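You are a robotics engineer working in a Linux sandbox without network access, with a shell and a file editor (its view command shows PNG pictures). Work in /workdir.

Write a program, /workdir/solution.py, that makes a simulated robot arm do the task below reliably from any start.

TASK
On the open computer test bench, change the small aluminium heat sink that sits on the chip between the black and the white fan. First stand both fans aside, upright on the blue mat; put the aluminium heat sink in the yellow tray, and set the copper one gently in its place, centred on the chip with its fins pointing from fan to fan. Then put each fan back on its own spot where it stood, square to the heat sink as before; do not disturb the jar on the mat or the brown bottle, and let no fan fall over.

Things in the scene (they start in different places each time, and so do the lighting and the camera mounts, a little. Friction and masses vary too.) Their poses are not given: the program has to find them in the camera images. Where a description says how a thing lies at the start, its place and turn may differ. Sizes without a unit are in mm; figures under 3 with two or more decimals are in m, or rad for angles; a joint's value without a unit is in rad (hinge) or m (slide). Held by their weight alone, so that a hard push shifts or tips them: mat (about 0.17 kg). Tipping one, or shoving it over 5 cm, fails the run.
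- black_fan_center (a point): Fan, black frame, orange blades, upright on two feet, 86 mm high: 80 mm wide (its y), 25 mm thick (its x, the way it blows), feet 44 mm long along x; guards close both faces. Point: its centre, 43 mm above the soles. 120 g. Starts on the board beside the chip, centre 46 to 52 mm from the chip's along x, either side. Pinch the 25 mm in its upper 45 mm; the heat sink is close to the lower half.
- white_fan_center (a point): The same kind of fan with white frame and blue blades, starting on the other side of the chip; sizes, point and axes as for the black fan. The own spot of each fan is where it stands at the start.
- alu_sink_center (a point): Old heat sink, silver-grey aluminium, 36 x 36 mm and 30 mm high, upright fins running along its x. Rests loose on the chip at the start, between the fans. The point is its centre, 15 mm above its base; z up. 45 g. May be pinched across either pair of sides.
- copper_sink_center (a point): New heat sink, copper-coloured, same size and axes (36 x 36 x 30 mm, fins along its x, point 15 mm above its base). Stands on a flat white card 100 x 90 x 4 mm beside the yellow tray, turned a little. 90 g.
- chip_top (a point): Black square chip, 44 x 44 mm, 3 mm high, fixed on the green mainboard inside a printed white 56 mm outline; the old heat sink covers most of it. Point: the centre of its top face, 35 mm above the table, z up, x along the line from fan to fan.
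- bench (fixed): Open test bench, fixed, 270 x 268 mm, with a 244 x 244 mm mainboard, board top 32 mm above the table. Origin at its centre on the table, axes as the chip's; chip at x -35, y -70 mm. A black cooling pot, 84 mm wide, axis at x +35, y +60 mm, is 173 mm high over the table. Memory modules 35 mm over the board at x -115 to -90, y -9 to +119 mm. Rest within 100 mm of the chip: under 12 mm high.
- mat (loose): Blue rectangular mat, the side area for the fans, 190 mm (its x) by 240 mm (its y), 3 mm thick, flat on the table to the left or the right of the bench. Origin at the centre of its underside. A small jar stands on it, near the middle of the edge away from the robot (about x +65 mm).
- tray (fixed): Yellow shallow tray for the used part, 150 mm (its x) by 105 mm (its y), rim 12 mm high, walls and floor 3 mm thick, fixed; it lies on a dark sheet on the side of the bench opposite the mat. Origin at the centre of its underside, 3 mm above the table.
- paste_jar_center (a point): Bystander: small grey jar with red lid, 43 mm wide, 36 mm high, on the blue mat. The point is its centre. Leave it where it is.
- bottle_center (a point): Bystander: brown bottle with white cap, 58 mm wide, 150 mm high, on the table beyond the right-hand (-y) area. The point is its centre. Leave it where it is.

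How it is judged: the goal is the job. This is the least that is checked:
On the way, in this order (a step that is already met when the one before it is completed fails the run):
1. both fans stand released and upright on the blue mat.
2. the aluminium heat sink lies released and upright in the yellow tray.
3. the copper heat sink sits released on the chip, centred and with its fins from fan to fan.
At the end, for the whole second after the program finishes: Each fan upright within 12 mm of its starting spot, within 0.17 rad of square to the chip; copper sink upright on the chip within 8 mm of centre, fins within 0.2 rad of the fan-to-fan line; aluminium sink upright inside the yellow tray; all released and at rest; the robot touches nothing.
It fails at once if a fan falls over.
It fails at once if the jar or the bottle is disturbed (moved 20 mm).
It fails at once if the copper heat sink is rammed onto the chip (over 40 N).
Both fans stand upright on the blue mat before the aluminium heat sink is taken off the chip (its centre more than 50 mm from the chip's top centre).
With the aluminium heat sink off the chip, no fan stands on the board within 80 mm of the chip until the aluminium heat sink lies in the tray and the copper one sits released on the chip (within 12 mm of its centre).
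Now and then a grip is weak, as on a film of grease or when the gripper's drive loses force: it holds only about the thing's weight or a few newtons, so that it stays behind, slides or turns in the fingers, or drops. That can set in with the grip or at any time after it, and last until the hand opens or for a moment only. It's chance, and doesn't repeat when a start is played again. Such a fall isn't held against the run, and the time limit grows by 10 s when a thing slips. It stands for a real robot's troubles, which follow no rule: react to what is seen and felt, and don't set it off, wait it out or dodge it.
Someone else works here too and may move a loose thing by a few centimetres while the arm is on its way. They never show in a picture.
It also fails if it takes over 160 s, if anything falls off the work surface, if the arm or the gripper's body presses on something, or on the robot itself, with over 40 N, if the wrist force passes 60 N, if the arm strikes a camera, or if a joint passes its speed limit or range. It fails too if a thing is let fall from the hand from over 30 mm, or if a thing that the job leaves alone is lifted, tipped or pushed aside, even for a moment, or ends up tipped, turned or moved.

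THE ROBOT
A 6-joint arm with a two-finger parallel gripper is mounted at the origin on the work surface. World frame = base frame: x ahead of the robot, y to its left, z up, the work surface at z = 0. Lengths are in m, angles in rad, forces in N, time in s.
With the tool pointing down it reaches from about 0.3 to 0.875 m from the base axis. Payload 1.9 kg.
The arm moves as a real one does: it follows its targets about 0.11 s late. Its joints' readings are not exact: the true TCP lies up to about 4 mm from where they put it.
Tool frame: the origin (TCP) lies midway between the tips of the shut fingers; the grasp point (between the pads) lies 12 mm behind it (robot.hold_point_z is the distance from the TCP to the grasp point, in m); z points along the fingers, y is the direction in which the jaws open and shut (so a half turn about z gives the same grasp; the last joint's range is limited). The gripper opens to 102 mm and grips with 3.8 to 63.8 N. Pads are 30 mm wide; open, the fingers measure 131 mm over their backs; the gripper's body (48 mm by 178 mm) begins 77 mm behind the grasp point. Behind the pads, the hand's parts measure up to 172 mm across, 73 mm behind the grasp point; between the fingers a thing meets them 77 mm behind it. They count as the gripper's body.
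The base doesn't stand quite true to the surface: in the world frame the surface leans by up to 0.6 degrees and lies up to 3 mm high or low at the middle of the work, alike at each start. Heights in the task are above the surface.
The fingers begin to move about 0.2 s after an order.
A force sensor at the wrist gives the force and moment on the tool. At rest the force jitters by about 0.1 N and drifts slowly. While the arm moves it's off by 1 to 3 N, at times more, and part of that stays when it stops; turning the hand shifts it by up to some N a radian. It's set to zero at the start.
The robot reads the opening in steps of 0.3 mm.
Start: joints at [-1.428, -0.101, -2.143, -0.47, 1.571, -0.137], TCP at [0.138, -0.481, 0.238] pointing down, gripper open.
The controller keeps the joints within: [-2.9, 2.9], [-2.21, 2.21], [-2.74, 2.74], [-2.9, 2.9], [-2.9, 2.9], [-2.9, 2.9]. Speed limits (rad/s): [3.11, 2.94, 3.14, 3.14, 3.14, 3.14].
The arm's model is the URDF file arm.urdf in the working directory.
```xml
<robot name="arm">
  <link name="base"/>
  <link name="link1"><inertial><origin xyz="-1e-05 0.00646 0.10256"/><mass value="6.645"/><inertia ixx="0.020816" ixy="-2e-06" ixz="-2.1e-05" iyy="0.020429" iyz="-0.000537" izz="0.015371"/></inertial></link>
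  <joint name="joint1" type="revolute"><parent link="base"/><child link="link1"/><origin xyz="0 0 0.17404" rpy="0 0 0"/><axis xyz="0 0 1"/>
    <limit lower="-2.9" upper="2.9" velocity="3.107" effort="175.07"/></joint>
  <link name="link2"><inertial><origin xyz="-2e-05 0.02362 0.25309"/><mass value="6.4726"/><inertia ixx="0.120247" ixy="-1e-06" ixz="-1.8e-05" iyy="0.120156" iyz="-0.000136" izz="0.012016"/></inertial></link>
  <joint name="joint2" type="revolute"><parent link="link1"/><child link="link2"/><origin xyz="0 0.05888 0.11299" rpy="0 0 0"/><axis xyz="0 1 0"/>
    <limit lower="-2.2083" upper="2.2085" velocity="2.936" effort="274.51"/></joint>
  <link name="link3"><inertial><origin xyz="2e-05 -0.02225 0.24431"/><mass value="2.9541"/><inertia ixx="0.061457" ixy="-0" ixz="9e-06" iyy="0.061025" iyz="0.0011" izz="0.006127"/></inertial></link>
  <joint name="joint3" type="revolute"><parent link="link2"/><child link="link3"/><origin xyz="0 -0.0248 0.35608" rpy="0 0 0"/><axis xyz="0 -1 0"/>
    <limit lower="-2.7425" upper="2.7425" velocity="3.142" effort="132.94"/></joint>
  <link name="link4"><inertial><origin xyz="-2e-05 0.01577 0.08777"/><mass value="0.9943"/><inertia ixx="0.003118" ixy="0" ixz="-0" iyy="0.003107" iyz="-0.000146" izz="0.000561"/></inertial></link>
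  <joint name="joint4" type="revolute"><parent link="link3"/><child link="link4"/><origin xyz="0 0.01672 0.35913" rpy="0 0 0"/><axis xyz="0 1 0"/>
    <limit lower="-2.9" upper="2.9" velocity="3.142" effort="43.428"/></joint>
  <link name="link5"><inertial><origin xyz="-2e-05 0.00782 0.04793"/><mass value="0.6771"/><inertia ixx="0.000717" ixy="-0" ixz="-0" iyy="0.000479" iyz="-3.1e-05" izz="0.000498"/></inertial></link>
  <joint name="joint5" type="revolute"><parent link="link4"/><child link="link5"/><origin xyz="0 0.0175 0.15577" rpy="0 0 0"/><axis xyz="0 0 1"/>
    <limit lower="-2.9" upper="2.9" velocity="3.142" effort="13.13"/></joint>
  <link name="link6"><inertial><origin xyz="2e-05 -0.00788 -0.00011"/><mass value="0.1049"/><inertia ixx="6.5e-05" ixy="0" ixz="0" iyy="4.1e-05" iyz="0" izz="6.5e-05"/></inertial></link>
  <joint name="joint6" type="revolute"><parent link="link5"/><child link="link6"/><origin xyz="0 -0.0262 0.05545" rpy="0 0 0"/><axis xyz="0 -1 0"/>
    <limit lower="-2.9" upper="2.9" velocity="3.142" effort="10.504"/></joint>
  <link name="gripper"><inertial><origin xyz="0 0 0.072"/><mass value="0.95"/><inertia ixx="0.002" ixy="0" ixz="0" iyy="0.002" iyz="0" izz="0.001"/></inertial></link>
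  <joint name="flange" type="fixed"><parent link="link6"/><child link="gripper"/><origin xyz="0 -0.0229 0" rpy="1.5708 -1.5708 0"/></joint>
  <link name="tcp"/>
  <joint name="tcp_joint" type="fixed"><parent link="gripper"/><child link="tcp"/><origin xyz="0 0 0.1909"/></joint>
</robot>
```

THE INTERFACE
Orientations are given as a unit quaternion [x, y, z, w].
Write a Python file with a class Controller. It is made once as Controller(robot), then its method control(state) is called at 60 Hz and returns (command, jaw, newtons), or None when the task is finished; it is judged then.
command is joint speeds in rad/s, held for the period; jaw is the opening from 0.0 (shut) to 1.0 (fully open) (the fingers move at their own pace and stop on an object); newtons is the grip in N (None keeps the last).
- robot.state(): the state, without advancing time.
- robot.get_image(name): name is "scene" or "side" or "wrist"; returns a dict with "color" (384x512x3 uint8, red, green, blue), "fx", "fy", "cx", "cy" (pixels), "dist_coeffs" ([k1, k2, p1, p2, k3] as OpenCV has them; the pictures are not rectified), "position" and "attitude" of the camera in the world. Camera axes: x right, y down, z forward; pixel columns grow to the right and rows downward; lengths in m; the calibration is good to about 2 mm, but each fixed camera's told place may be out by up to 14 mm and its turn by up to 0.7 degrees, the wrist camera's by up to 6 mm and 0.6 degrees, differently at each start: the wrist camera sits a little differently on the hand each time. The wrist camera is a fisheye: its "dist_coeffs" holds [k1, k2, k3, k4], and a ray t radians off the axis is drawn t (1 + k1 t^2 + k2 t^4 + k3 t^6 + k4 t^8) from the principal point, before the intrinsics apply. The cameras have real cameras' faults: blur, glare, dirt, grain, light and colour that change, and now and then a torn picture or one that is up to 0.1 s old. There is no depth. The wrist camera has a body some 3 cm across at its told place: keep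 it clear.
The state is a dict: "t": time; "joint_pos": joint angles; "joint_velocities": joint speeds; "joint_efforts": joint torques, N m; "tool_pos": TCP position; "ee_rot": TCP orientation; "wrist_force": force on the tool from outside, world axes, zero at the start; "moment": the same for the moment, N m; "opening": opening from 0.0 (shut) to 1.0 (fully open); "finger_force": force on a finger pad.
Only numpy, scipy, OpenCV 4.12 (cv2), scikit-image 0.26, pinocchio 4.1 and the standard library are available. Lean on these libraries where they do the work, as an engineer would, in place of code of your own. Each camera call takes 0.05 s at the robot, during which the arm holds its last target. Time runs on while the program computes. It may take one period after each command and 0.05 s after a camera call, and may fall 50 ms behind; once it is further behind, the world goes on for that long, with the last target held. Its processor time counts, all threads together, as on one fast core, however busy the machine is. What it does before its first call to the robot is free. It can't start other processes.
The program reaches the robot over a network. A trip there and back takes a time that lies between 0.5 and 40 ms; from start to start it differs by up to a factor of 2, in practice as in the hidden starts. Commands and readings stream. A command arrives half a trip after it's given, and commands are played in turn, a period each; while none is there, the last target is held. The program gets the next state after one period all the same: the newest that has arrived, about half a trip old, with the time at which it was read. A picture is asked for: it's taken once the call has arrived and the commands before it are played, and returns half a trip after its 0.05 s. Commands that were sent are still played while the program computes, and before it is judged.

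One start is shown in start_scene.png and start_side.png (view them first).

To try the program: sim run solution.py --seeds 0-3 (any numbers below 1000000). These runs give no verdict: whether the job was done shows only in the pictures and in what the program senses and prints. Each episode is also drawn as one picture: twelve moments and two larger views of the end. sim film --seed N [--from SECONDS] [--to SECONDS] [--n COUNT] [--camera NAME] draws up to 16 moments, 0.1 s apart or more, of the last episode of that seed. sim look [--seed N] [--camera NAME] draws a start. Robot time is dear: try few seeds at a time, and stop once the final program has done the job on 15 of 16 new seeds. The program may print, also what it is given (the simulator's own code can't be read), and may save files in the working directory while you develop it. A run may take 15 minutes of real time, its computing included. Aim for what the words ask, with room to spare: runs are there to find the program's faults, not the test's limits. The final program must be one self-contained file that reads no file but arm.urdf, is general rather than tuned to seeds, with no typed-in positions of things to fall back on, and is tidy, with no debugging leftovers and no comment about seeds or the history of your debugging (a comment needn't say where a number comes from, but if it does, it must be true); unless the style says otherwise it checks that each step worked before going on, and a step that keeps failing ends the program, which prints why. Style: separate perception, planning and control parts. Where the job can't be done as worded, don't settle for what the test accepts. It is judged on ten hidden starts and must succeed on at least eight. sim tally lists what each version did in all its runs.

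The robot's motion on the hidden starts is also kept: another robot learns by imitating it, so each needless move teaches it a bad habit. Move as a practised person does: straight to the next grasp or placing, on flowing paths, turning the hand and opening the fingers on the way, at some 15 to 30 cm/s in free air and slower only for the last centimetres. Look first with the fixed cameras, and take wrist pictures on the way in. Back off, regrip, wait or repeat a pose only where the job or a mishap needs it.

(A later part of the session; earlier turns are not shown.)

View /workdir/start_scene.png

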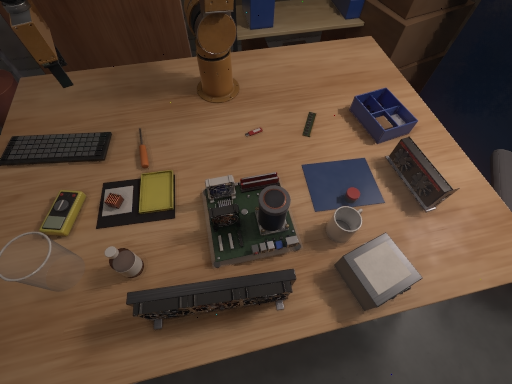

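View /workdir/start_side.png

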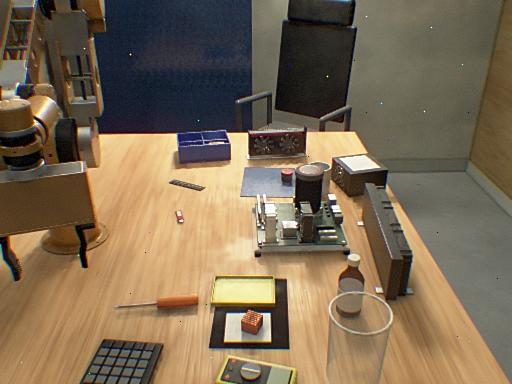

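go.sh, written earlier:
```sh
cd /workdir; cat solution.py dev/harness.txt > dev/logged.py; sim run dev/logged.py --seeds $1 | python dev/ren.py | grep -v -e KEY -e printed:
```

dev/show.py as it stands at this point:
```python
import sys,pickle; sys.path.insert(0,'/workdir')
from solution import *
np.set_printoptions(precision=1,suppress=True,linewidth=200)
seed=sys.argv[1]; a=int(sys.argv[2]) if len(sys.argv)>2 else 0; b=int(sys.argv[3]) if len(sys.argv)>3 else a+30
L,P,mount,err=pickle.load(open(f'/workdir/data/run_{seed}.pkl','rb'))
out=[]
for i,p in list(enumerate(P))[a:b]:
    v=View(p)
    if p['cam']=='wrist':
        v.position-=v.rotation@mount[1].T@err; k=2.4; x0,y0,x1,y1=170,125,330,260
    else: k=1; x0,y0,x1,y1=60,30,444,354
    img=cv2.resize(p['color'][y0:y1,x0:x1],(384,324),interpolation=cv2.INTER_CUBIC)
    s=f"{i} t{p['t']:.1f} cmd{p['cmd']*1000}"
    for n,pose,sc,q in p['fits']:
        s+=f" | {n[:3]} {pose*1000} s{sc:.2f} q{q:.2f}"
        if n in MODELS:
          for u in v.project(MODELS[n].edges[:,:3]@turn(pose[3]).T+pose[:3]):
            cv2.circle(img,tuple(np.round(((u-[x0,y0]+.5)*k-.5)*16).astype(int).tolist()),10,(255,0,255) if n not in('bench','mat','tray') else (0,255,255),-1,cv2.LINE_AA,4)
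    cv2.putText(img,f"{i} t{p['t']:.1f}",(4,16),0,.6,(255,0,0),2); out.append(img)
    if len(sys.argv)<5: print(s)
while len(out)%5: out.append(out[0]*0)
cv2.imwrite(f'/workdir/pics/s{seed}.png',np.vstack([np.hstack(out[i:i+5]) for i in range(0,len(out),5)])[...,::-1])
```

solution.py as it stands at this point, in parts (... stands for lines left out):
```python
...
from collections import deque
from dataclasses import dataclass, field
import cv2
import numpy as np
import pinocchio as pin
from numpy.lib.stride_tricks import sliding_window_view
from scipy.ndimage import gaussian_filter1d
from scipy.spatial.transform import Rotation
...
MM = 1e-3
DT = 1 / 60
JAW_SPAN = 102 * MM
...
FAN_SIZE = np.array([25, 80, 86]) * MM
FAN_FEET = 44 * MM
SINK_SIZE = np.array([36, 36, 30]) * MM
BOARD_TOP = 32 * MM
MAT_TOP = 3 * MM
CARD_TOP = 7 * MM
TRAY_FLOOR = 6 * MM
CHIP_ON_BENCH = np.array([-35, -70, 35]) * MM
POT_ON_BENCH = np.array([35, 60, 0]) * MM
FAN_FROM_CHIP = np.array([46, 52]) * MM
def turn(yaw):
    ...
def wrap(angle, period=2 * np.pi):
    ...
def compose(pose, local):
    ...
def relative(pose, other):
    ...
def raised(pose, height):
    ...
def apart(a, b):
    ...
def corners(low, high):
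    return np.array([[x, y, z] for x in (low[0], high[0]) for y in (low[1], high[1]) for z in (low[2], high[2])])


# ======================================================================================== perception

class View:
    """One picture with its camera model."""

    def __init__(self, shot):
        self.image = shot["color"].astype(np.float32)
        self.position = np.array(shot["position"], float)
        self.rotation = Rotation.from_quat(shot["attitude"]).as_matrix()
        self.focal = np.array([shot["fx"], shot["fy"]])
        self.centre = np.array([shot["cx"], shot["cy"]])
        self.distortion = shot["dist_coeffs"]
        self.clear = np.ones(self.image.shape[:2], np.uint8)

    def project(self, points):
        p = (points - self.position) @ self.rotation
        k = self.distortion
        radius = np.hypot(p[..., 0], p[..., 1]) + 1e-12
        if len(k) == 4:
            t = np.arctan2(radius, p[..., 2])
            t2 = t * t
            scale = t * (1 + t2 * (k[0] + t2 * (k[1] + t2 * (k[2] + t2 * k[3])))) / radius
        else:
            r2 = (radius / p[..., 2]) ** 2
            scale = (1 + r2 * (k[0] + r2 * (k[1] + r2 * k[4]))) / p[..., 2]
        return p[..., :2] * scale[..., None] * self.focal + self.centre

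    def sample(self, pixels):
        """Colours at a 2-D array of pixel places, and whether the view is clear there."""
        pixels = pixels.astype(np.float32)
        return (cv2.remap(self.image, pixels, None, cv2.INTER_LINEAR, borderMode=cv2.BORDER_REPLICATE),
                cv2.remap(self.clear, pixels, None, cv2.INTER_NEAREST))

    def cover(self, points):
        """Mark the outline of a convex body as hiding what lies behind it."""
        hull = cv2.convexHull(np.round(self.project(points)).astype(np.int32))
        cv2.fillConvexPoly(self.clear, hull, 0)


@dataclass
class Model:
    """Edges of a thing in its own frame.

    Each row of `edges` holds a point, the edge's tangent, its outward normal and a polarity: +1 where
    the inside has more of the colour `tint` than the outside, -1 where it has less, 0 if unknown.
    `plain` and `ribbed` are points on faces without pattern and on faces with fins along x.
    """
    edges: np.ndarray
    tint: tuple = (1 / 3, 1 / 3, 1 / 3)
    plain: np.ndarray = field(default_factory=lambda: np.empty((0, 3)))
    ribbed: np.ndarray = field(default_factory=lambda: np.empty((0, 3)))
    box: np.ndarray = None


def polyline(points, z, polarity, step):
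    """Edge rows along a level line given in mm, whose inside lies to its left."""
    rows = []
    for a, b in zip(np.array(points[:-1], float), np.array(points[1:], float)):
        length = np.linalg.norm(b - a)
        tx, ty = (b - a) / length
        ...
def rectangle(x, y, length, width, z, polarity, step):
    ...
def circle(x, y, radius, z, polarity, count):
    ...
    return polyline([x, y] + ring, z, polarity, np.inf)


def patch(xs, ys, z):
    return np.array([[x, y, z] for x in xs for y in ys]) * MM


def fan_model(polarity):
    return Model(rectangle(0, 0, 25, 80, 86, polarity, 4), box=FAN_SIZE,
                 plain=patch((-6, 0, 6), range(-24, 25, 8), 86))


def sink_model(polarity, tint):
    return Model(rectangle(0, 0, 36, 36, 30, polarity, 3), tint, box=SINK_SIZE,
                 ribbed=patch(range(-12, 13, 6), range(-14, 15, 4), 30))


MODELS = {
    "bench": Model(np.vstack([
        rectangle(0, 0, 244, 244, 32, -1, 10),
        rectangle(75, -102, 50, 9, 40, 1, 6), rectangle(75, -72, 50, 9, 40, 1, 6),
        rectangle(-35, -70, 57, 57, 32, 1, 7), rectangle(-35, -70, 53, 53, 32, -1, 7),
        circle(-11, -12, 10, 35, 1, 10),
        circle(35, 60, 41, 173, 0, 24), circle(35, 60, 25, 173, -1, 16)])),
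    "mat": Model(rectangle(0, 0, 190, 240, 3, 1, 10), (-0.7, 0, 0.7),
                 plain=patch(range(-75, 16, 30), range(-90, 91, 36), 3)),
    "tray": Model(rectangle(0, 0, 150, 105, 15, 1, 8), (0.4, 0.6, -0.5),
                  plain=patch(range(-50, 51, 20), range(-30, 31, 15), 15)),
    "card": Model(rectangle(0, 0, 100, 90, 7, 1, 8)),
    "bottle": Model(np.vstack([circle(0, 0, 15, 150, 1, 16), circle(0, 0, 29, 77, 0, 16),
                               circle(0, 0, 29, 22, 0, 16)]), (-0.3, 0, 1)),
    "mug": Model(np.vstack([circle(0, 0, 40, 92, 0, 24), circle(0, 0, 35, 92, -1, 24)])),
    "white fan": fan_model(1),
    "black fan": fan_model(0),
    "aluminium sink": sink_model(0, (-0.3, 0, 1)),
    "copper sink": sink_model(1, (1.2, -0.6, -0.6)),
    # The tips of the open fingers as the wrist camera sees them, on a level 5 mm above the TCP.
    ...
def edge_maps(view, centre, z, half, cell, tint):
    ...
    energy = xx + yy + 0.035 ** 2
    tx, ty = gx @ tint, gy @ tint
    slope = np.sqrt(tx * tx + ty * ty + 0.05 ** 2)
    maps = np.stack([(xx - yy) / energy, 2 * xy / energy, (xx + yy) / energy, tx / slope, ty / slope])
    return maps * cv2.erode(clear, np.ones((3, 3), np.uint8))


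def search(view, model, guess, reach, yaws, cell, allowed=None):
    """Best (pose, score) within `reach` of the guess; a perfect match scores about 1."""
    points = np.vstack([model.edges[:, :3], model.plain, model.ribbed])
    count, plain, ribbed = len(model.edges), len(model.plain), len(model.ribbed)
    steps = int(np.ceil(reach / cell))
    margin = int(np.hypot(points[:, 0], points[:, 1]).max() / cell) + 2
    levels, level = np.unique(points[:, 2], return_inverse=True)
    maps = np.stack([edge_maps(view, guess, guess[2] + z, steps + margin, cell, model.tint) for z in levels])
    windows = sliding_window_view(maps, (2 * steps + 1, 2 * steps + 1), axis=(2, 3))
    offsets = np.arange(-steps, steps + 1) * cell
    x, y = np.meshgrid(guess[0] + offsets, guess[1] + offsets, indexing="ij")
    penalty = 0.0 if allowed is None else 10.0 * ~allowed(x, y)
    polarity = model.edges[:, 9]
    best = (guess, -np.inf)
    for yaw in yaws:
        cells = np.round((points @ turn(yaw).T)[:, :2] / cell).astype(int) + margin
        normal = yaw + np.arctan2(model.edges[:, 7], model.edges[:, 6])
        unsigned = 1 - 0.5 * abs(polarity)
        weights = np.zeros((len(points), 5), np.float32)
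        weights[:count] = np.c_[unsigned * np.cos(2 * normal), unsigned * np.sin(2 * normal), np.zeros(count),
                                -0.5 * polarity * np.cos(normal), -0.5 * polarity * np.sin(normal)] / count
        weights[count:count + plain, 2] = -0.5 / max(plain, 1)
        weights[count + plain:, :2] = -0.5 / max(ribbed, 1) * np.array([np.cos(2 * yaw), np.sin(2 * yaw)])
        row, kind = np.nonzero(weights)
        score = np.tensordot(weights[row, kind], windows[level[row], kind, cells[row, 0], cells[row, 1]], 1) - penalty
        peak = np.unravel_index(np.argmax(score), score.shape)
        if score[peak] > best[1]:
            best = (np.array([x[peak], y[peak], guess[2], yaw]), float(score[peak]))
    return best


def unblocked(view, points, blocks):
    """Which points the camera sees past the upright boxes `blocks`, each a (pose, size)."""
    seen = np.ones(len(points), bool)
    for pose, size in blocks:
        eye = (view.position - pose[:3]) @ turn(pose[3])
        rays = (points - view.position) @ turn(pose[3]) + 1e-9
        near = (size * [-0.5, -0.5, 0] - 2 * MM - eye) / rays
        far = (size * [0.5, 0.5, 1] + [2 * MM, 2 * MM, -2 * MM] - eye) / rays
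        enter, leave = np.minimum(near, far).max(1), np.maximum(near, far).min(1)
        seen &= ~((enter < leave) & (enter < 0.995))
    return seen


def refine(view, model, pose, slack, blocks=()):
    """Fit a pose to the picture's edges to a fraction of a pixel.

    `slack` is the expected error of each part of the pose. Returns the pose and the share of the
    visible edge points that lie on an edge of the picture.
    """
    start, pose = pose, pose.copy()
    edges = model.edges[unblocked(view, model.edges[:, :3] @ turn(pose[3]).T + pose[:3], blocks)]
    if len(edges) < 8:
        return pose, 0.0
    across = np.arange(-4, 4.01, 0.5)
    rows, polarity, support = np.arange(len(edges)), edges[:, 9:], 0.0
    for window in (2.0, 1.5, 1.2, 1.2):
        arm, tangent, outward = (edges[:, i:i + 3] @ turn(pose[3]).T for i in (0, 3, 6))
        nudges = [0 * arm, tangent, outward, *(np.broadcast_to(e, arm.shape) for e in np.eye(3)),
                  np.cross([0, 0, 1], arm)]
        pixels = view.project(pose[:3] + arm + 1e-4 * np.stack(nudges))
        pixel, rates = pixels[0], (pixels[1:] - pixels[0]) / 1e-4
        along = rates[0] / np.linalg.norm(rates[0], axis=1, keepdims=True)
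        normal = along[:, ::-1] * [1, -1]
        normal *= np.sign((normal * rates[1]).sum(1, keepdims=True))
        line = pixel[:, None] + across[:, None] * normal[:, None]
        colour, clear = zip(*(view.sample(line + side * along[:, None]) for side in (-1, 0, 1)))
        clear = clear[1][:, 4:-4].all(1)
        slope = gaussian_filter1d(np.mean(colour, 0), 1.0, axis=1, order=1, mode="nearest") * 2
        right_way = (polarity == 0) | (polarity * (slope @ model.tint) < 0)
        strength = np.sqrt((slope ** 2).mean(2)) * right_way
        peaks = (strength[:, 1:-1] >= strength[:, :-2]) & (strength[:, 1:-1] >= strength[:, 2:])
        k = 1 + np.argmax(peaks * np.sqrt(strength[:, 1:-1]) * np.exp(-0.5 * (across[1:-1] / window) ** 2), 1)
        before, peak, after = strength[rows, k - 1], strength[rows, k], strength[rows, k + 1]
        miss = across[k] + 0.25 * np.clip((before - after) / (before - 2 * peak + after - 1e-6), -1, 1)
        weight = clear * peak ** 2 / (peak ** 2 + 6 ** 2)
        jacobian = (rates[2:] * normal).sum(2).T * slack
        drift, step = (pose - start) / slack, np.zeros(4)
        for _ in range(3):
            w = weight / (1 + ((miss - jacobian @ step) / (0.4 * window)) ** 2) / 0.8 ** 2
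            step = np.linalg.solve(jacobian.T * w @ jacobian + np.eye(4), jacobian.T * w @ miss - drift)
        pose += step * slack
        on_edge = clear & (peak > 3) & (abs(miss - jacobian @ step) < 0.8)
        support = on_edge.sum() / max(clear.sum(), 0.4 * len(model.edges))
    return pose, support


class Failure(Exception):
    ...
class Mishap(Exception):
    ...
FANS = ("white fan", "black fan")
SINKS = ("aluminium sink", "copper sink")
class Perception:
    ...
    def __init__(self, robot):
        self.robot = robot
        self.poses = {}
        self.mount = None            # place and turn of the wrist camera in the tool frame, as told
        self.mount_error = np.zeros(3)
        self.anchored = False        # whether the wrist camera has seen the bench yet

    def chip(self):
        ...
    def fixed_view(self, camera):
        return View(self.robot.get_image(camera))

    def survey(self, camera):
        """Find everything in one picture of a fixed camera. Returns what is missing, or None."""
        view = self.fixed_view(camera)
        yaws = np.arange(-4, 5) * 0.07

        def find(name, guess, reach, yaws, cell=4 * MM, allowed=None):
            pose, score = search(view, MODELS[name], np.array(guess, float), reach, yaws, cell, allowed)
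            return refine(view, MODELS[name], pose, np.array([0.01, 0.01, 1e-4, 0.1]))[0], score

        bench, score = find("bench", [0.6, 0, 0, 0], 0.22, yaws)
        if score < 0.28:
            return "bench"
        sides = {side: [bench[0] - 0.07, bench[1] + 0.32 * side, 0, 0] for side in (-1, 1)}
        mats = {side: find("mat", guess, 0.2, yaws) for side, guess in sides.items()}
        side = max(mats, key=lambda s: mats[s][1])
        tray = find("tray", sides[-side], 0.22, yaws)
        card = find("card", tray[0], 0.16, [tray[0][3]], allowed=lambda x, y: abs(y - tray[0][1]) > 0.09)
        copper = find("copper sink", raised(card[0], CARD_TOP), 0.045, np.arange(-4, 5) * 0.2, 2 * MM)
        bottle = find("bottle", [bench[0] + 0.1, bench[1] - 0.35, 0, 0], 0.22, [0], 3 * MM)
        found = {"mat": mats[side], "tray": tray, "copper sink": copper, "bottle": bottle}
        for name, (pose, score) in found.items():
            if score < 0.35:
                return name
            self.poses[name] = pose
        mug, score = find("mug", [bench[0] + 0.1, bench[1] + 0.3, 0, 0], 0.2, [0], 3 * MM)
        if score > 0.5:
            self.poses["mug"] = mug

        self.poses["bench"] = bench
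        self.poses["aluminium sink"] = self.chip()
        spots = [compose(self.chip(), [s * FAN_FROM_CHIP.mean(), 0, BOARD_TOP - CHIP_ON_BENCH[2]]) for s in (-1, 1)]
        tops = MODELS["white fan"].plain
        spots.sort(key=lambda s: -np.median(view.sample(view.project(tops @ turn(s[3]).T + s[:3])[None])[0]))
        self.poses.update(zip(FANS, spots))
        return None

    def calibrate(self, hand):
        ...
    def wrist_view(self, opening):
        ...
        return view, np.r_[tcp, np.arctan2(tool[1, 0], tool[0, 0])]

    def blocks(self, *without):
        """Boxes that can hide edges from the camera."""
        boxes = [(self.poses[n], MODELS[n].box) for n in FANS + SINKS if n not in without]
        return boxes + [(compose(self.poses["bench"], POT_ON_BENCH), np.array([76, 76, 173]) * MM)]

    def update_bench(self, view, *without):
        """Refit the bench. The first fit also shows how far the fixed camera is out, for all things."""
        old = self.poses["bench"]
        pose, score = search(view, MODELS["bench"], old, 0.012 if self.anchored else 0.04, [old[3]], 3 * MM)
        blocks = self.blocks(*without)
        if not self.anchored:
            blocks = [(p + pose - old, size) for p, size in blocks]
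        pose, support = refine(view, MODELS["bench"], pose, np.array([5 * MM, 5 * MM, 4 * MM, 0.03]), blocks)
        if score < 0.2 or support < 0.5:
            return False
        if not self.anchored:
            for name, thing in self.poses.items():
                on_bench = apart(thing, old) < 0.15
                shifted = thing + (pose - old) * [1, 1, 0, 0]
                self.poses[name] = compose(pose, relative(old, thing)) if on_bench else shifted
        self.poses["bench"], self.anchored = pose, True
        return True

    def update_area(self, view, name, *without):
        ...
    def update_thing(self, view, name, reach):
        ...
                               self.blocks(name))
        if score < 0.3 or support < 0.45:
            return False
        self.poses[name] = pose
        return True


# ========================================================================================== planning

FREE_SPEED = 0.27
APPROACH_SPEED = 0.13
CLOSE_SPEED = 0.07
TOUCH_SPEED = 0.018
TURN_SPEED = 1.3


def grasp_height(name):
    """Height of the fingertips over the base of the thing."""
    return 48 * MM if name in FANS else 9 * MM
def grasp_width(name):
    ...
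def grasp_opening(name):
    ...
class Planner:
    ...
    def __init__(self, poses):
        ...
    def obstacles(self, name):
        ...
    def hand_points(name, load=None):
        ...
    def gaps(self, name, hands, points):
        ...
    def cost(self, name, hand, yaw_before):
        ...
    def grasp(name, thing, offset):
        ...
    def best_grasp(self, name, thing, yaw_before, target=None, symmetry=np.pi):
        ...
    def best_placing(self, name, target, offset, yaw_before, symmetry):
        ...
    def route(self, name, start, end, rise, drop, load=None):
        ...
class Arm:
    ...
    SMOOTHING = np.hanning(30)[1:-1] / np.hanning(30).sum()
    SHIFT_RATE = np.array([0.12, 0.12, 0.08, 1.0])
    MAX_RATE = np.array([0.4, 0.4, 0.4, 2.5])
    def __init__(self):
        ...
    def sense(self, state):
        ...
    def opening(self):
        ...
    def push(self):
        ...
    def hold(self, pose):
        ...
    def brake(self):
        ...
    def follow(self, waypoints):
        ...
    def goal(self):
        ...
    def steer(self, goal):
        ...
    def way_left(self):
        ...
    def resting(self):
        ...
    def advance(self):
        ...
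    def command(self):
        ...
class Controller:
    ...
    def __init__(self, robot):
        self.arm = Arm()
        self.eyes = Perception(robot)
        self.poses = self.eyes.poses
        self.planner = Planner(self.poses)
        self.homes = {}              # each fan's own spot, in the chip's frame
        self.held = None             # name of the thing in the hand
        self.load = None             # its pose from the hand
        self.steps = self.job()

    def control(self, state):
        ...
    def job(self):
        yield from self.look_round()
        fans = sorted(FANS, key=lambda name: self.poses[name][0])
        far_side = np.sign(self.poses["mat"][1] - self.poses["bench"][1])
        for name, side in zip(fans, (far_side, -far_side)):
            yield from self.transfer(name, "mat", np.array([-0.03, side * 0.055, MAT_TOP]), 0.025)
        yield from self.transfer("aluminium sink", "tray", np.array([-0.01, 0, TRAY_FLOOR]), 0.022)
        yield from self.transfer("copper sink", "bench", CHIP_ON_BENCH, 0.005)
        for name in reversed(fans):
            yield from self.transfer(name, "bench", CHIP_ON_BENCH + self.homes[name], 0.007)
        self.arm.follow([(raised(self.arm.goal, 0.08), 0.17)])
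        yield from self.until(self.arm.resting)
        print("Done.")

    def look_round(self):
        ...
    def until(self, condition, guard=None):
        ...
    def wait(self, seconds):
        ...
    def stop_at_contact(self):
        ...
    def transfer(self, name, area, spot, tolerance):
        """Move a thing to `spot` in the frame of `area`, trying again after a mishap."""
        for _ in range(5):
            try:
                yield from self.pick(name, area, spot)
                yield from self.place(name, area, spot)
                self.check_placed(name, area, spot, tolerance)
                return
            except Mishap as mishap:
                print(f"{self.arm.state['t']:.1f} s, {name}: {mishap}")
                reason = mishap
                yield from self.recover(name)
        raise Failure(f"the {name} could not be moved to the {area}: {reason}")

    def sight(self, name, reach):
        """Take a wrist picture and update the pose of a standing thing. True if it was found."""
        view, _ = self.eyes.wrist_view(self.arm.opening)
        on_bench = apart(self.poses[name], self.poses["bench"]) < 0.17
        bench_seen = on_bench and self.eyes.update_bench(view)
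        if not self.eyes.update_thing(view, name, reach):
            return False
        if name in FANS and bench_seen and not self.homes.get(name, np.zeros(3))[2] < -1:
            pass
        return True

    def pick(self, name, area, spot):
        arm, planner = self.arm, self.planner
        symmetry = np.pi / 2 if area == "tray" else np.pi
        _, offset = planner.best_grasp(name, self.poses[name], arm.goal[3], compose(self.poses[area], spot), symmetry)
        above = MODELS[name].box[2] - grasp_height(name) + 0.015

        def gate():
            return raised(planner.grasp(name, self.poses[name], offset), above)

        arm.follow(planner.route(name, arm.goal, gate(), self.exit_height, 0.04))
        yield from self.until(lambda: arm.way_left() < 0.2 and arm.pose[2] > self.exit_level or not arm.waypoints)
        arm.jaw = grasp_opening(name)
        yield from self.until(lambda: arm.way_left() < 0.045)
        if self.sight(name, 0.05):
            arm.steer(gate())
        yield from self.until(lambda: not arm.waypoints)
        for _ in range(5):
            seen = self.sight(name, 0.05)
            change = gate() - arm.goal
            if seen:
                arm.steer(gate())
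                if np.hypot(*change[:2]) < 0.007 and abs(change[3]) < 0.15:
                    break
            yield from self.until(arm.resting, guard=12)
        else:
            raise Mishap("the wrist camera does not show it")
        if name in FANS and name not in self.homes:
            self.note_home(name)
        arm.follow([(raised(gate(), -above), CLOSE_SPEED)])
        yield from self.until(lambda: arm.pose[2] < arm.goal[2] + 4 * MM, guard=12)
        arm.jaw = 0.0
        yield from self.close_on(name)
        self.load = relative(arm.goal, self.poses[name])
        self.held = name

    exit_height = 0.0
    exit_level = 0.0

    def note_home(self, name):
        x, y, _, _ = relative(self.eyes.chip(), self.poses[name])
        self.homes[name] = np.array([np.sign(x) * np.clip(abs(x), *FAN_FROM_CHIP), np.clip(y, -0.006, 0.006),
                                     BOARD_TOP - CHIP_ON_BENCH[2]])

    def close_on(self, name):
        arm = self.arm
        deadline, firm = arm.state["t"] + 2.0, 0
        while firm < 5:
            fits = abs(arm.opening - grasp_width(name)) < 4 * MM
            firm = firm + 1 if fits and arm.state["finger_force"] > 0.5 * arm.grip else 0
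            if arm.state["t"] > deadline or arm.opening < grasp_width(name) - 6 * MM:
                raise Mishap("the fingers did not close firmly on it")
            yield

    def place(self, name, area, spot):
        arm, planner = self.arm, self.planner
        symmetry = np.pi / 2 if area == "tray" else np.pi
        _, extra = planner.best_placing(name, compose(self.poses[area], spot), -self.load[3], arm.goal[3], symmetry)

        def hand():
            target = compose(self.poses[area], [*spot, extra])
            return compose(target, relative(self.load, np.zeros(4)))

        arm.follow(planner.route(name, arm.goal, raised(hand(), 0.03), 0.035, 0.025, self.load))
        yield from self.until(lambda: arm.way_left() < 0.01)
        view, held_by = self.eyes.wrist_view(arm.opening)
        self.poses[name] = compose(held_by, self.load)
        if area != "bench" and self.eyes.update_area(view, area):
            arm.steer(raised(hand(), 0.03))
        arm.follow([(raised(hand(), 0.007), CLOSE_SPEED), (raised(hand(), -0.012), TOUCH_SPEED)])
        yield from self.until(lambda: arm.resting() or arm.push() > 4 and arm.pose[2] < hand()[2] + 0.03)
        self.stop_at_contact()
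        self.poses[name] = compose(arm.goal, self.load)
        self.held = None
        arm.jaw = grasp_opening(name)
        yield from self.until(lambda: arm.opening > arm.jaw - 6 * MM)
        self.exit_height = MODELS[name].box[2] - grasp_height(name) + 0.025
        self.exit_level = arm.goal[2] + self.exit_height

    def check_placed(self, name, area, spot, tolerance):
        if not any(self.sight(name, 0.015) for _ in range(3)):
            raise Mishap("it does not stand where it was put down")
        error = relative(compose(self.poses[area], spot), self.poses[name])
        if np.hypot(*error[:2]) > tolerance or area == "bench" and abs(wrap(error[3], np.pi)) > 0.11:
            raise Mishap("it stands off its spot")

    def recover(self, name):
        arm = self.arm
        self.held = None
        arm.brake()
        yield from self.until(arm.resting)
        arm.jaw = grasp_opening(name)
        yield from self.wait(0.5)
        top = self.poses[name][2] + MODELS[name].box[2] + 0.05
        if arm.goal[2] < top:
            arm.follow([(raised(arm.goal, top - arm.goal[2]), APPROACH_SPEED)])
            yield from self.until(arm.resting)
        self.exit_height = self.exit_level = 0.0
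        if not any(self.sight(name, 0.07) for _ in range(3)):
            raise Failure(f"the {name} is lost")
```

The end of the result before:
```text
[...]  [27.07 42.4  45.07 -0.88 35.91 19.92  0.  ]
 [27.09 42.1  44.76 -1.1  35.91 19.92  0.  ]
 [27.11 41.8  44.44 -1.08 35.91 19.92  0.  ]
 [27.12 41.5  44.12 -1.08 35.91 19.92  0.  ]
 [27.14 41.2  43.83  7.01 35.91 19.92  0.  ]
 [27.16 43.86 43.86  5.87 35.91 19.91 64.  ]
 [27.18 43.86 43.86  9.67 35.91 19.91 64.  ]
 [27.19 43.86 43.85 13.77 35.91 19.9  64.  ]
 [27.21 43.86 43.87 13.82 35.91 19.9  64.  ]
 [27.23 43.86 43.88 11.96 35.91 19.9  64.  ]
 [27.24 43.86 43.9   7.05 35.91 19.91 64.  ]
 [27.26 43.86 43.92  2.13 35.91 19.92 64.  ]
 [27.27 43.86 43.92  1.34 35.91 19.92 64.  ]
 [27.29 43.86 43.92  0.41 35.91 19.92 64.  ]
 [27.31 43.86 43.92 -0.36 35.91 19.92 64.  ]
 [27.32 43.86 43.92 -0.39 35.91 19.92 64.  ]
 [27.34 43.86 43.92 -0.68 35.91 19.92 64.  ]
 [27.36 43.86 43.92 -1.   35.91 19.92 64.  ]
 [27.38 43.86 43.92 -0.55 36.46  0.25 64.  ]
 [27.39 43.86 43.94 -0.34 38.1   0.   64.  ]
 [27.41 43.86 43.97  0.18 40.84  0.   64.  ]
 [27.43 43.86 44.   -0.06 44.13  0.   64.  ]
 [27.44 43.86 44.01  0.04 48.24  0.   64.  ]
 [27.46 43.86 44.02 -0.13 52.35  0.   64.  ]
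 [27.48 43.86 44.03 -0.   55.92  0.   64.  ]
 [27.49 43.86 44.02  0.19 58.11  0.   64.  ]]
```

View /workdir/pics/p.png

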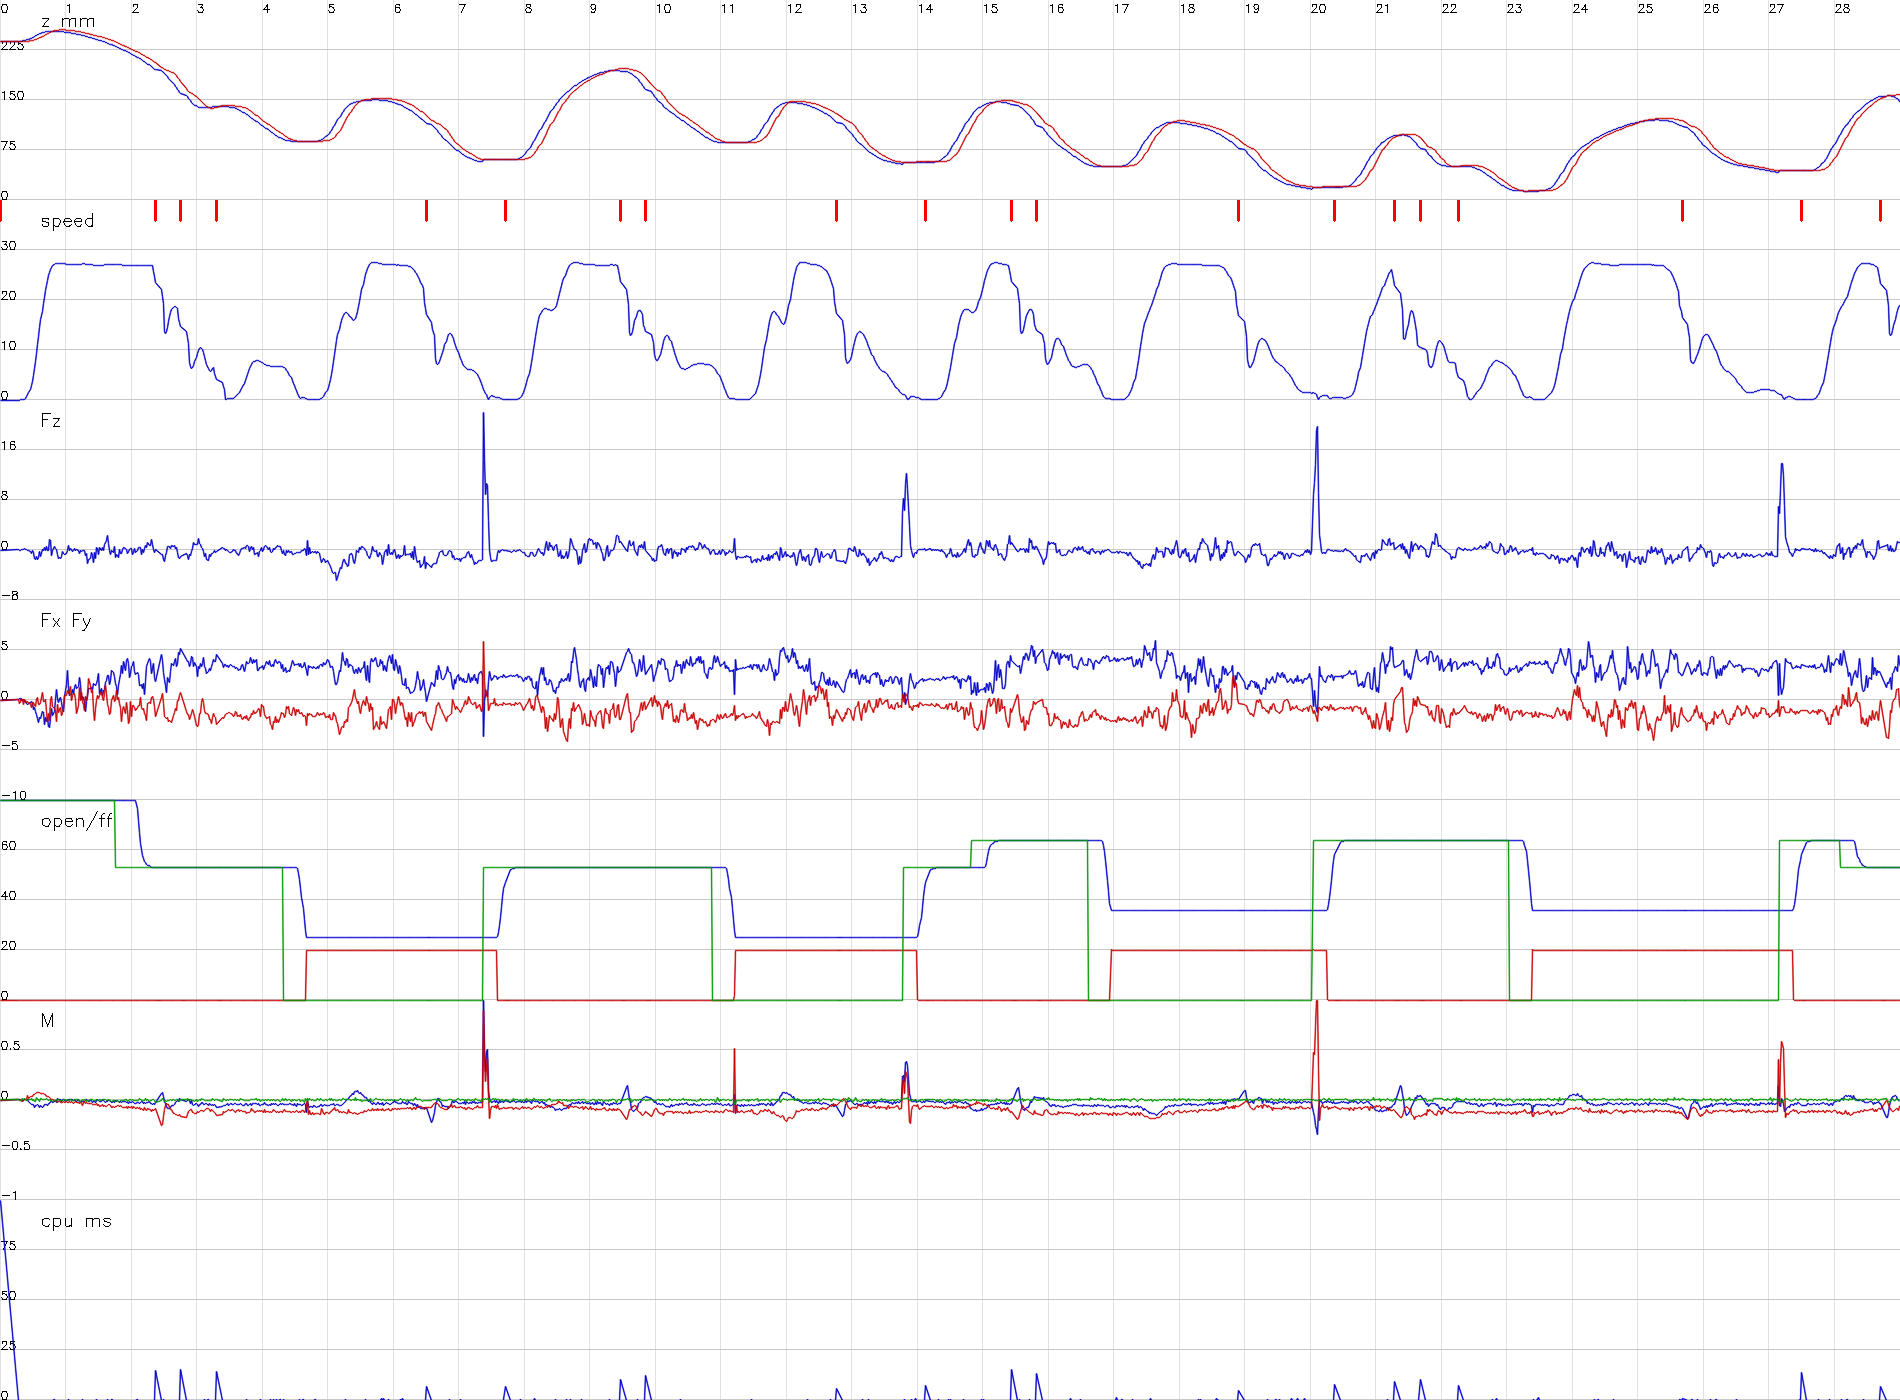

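```bash
cd /workdir; python - <<'E'
s=open('solution.py').read()
def R(a,b):
    global s
    assert s.count(a)==1,(s.count(a),a); s=s.replace(a,b)
R('''    `plain` and `ribbed` are points on faces without pattern and on faces with fins along x.
''','''    `plain` and `ribbed` are points on faces without pattern and on faces with fins along x.
    A thing with a `box` size hides those of its lower edges that face away from the camera.
''')
R('''    box: np.ndarray = None
''','''    box: np.ndarray = None

    def visible_edges(self, eye):
        """The edges seen from `eye`, a point in the thing's frame."""
        if self.box is None:
            return self.edges
        points, outward = self.edges[:, :3], self.edges[:, 6:9]
        return self.edges[(points[:, 2] > self.box[2] / 2) | (((eye - points) * outward).sum(1) > 8 * MM)]
''')
R('''def fan_model(polarity):
    return Model(rectangle(0, 0, 25, 80, 86, polarity, 4), box=FAN_SIZE,
                 plain=patch((-6, 0, 6), range(-24, 25, 8), 86))
''','''def fan_model(tint):
    feet = [polyline([(-18 * s, -40 * s), (18 * s, -40 * s)], 2, 1, 4) for s in (-1, 1)]
    return Model(np.vstack([rectangle(0, 0, 25, 80, 86, 1, 4), *feet]), tint, box=FAN_SIZE,
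                 plain=patch((-6, 0, 6), range(-24, 25, 8), 86))
''')
R('''    return Model(rectangle(0, 0, 36, 36, 30, polarity, 3), tint, box=SINK_SIZE,
''','''    edges = np.vstack([rectangle(0, 0, 36, 36, 30, polarity, 3), rectangle(0, 0, 36, 36, 0, polarity, 4)])
    return Model(edges, tint, box=SINK_SIZE,
''')
R('fan_model(1)','fan_model((0.6, 0.2, 0.2))');R('fan_model(0)','fan_model((2.0, -1.2, -0.8))')
a=s.index('def search(');b=s.index('def unblocked')
s=s[:a]+'''def search(view, model, guess, reach, yaws, cell, toll=None):
    """Best (pose, score) within `reach` of the guess, less toll(x, y). A perfect match scores about 1."""
    steps = int(np.ceil(reach / cell))
    margin = int(np.hypot(model.edges[:, 0], model.edges[:, 1]).max() / cell) + 2
    levels = np.unique(model.edges[:, 2])
    maps = np.stack([edge_maps(view, guess, guess[2] + z, steps + margin, cell, model.tint) for z in levels])
    windows = sliding_window_view(maps, (2 * steps + 1, 2 * steps + 1), axis=(2, 3))
    offsets = np.arange(-steps, steps + 1) * cell
    x, y = np.meshgrid(guess[0] + offsets, guess[1] + offsets, indexing="ij")
    penalty = 0.0 if toll is None else toll(x, y)
    best = (guess, -np.inf)
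    for yaw in yaws:
        edges = model.visible_edges((view.position - guess[:3]) @ turn(yaw))
        points = np.vstack([edges[:, :3], model.plain, model.ribbed])
        count, plain, ribbed = len(edges), len(model.plain), len(model.ribbed)
        level = np.searchsorted(levels, points[:, 2] - 1e-6)
        cells = np.round((points @ turn(yaw).T)[:, :2] / cell).astype(int) + margin
        normal, polarity = yaw + np.arctan2(edges[:, 7], edges[:, 6]), edges[:, 9]
        unsigned = 1 - 0.5 * abs(polarity)
        weights = np.zeros((len(points), 5), np.float32)
        weights[:count] = np.c_[unsigned * np.cos(2 * normal), unsigned * np.sin(2 * normal), np.zeros(count),
                                -0.5 * polarity * np.cos(normal), -0.5 * polarity * np.sin(normal)] / count
        weights[count:count + plain, 2] = -0.5 / max(plain, 1)
        weights[count + plain:, :2] = -0.5 / max(ribbed, 1) * np.array([np.cos(2 * yaw), np.sin(2 * yaw)])
        row, kind = np.nonzero(weights)
        score = np.tensordot(weights[row, kind], windows[level[row], kind, cells[row, 0], cells[row, 1]], 1) - penalty
        peak = np.unravel_index(np.argmax(score), score.shape)
        if score[peak] > best[1]:
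            best = (np.array([x[peak], y[peak], guess[2], yaw]), float(score[peak]))
    return best


'''+s[b:]
R('''    edges = model.edges[unblocked(view, model.edges[:, :3] @ turn(pose[3]).T + pose[:3], blocks)]
''','''    edges = model.visible_edges(relative(pose, np.r_[view.position, 0])[:3])
    fewest = 0.4 * len(edges)
    edges = edges[unblocked(view, edges[:, :3] @ turn(pose[3]).T + pose[:3], blocks)]
''')
R("max(clear.sum(), 0.4 * len(model.edges))","max(clear.sum(), fewest)")
R("cell=4 * MM, allowed=None","cell=4 * MM, toll=None");R("reach, yaws, cell, allowed)","reach, yaws, cell, toll)")
R("allowed=lambda x, y: abs(y - tray[0][1]) > 0.09","toll=lambda x, y: abs(y - tray[0][1]) < 0.09")
R("        self.anchored = False        # whether the wrist camera has seen the bench yet\n","        self.bench_fits = []\n")
a=s.index('    def update_bench');b=s.index('# ========================================================================================== planning')
s=s[:a]+'''    def update_bench(self, view):
        """Refit the bench; returns its pose in this picture, or None.

        The first fit also shows how far the fixed camera is out, which corrects all other poses.
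        """
        old = self.poses["bench"]
        pose, score = search(view, MODELS["bench"], old, 0.012 if self.bench_fits else 0.04, [old[3]], 3 * MM)
        blocks = [(p + pose - old, size) for p, size in self.blocks()]
        pose, support = refine(view, MODELS["bench"], pose, np.array([5 * MM, 5 * MM, 4 * MM, 0.03]), blocks)
        if score < 0.15 or support < 0.55:
            return None
        if not self.bench_fits:
            for name, thing in self.poses.items():
                shifted = thing + (pose - old) * [1, 1, 1, 0]
                self.poses[name] = compose(pose, relative(old, thing)) if apart(thing, old) < 0.15 else shifted
        self.bench_fits.append(pose)
        self.poses["bench"] = np.median(self.bench_fits, axis=0)
        return pose

    def update_area(self, view, name):
        """Refit the mat or the tray. True if it was found."""
        old = self.poses[name]
        pose, score = search(view, MODELS[name], old, 0.06, old[3] + np.arange(-3, 4) * 0.07, 4 * MM)
        pose, support = refine(view, MODELS[name], pose, np.array([5 * MM, 5 * MM, 0.1 * MM, 0.05]), self.blocks())
        if score < 0.25 or support < 0.55:
            return False
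        self.poses[name] = pose
        return True

    def update_thing(self, view, name, reach):
        """Look for an upright fan or heat sink within `reach` of where it is thought to be."""
        old = self.poses[name]
        yaws = old[3] + (np.arange(-8, 8) * np.pi / 16 if name in SINKS else np.arange(-6, 7) * 0.1)
        others = [self.poses[other] for other in FANS + SINKS if other != name]

        def toll(x, y):
            taken = sum(np.hypot(x - other[0], y - other[1]) < 0.028 for other in others)
            return taken + 0.1 * np.minimum(1, np.hypot(x - old[0], y - old[1]) / 0.03)

        pose, score = search(view, MODELS[name], old, reach, yaws, 1.5 * MM, toll)
        pose, support = refine(view, MODELS[name], pose, np.array([3 * MM, 3 * MM, 0.1 * MM, 0.1]),
                               self.blocks(name))
        if score < 0.25 or support < 0.45:
            return False
        self.poses[name] = pose
        return True

    def sight(self, name, opening, reach=0.05):
        """Take a wrist picture and update the pose of a standing thing. True if it was found."""
        view, _ = self.wrist_view(opening)
        bench = self.update_bench(view) if apart(self.poses[name], self.poses["bench"]) < 0.17 else None
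        found = self.update_thing(view, name, reach)
        if found and bench is not None:
            self.from_chip[name] = relative(compose(bench, CHIP_ON_BENCH), self.poses[name])
        return found


'''+s[b:]
R("        self.bench_fits = []\n","        self.bench_fits = []\n        self.from_chip = {}          # where a thing stood from the chip in the last picture showing both\n")
R("TOUCH_SPEED = 0.018","TOUCH_SPEED = 0.013")
a=s.index('    def sight(self, name, reach)');b=s.index('    def close_on')
s=s[:a]+'''    def pick(self, name, area, spot):
        arm, planner = self.arm, self.planner
        symmetry = np.pi / 2 if area == "tray" else np.pi
        _, offset = planner.best_grasp(name, self.poses[name], arm.goal[3], compose(self.poses[area], spot), symmetry)
        above = MODELS[name].box[2] - grasp_height(name) + 0.015

        def gate():
            return raised(planner.grasp(name, self.poses[name], offset), above)

        arm.follow(planner.route(name, arm.goal, gate(), 0.0, 0.05))
        yield from self.until(lambda: arm.way_left() < 0.2)
        arm.jaw = grasp_opening(name)
        yield from self.until(lambda: apart(arm.pose, arm.goal) < 0.03)
        self.eyes.sight(name, arm.opening)
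        arm.steer(gate())
        yield from self.until(lambda: not arm.waypoints)
        for _ in range(5):
            seen = self.eyes.sight(name, arm.opening)
            change = gate() - arm.goal
            if seen:
                arm.steer(gate())
                if np.hypot(*change[:2]) < 0.007 and abs(change[3]) < 0.15:
                    break
            yield from self.until(arm.resting, guard=12)
        else:
            raise Mishap("the wrist camera does not show it")
        if name in FANS and name not in self.homes:
            self.note_home(name)
        arm.follow([(raised(gate(), -above), CLOSE_SPEED)])
        yield from self.until(lambda: arm.pose[2] < arm.goal[2] + 4 * MM, guard=12)
        arm.jaw = 0.0
        yield from self.close_on(name)
        self.load = relative(arm.goal, self.poses[name])
        self.held = name

    def note_home(self, name):
        x, y, _, _ = self.eyes.from_chip.get(name, relative(self.eyes.chip(), self.poses[name]))
        self.homes[name] = np.array([np.sign(x) * np.clip(abs(x), *FAN_FROM_CHIP), np.clip(y, -0.006, 0.006),
                                     BOARD_TOP - CHIP_ON_BENCH[2]])

'''+s[b:]
a=s.index('        arm.follow([(raised(hand(), 0.007)');b=s.index('    def recover')
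s=s[:a]+'''        margin = 0.006 if area in self.touched else 0.009
        arm.follow([(raised(hand(), margin), CLOSE_SPEED), (raised(hand(), -0.012), TOUCH_SPEED)])
        yield from self.until(lambda: arm.resting() or arm.push() > 3 and arm.pose[2] < hand()[2] + 0.03)
        self.stop_at_contact()
        print(f"touch {name} {1000*(arm.goal[2]-hand()[2]):.1f}")
        self.poses[name] = compose(arm.goal, self.load)
        if area not in self.touched:
            self.touched.add(area)
            self.poses[area][2] = self.poses[name][2] - spot[2]
            if area == "tray":
                self.poses["copper sink"][2] = self.poses["tray"][2] + CARD_TOP
        self.held = None
        arm.jaw = grasp_opening(name)
        yield from self.until(lambda: arm.opening > grasp_width(name) + 2 * MM)

    def check_placed(self, name, area, spot, tolerance):
        """Draw the hand up and off the thing, and see on the way that it stands where it should."""
        arm = self.arm
        arm.follow([(raised(arm.goal, MODELS[name].box[2] - grasp_height(name) + 0.06), 0.17)])
        yield from self.until(lambda: not arm.waypoints)
        for _ in range(3):
            if self.eyes.sight(name, arm.opening, 0.025):
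                error = relative(compose(self.poses[area], spot), self.poses[name])
                print("placed",(error*1000).round(1))
                if np.hypot(*error[:2]) < tolerance and (area != "bench" or abs(wrap(error[3], np.pi)) < 0.11):
                    return
            yield from self.until(arm.resting)
        raise Mishap("it does not stand on its spot")

'''+s[b:]
R("                self.check_placed(","                yield from self.check_placed(")
R('''        self.arm.follow([(raised(self.arm.goal, 0.08), 0.17)])
''','')
R("        self.exit_height = self.exit_level = 0.0\n","")
R("self.sight(name, 0.07)","self.eyes.sight(name, arm.opening, 0.07)")
R("        self.held = None             # name",'''        self.touched = {"bench"}     # areas whose height is known well\n        self.held = None             # name''')
open('solution.py','w').write(s)
E
sed -i 's/MODELS\[n\].edges\[:,:3\]/MODELS[n].visible_edges((v.position-pose[:3])@turn(pose[3]))[:,:3]/' dev/show.py
bash dev/go.sh 0-3
```

```text
seed 0: ran (53.76 s, 0.12 s of it while the program computed)
  peaks (forces smoothed over 0.04 s; joint_speed as a share of its limit): {'wrist_N': 10.19, 'joint_speed': 0.41}
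    touch white fan 1.2
    placed [ 0.1 -0.3  0.   5.7]
    touch black fan -1.4
    placed [-0.8 -3.6 -1.4  8.8]
    22.7 s, aluminium sink: the fingers did not close firmly on it
    touch aluminium sink -2.0
    placed [6.0000e-01 4.0000e-01 0.0000e+00 3.1397e+03]
    touch copper sink 1.6
    placed [ 0.4 -2.1  1.4 17.8]
    touch black fan 1.5
    placed [  0.5   1.2   1.5 -14.4]
    touch white fan 1.6
    placed [ 0.  -0.4  1.6  4.6]
    Done.
    end at 52.5
seed 1: ran (48.59 s, 0.11 s of it while the program computed)
  peaks (forces smoothed over 0.04 s; joint_speed as a share of its limit): {'wrist_N': 10.22, 'joint_speed': 0.35}
    touch white fan -0.6
    placed [  0.1  -0.2   0.  -10.7]
    touch black fan -0.7
    placed [-0.7 -5.6 -0.7 -1.9]
    touch aluminium sink 0.0
    placed [ -0.3  10.9  -0.  -14.9]
    touch copper sink -0.3
    placed [ 0.5 -1.  -0.3  0.8]
    touch black fan -0.5
    placed [-2.   1.4 -0.3 -2.9]
    touch white fan -0.4
    placed [ 0.1 -0.7 -0.5  2.1]
    Done.
    end at 47.3
seed 2: ran (14.21 s, 0.12 s of it while the program computed)
  peaks (forces smoothed over 0.04 s; joint_speed as a share of its limit): {'wrist_N': 6.87, 'joint_speed': 0.27}
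    touch white fan -0.1
    placed [-0.  -0.1  0.  -7.9]
    11.6 s, black fan: the wrist camera does not show it
    Stopping: the black fan is lost
    end at 12.7
seed 3: ran (43.32 s, 0.13 s of it while the program computed)
  peaks (forces smoothed over 0.04 s; joint_speed as a share of its limit): {'wrist_N': 11.52, 'joint_speed': 0.25}
    touch black fan 1.3
    placed [-0.4 -0.6 -0.   9. ]
    touch white fan -1.1
    placed [ 0.  -0.1 -1.1  2.7]
    touch aluminium sink -0.3
    placed [-0.2 -0.2  0.   5.7]
    touch copper sink 1.2
    placed [-0.1 -1.5  1.4  9.7]
    touch white fan 1.5
    placed [-0.1 -0.5  1.6 -5.4]
    touch black fan 1.5
    placed [-1.2 -3.8  1.5 -5.1]
    Done.
    end at 42.0
seed 0 drawn, picture: /workdir/pics/film_33_0.png
seed 1 drawn, picture: /workdir/pics/film_33_1.png
seed 2 drawn, picture: /workdir/pics/film_33_2.png
seed 3 drawn, picture: /workdir/pics/film_33_3.png
4 run
```

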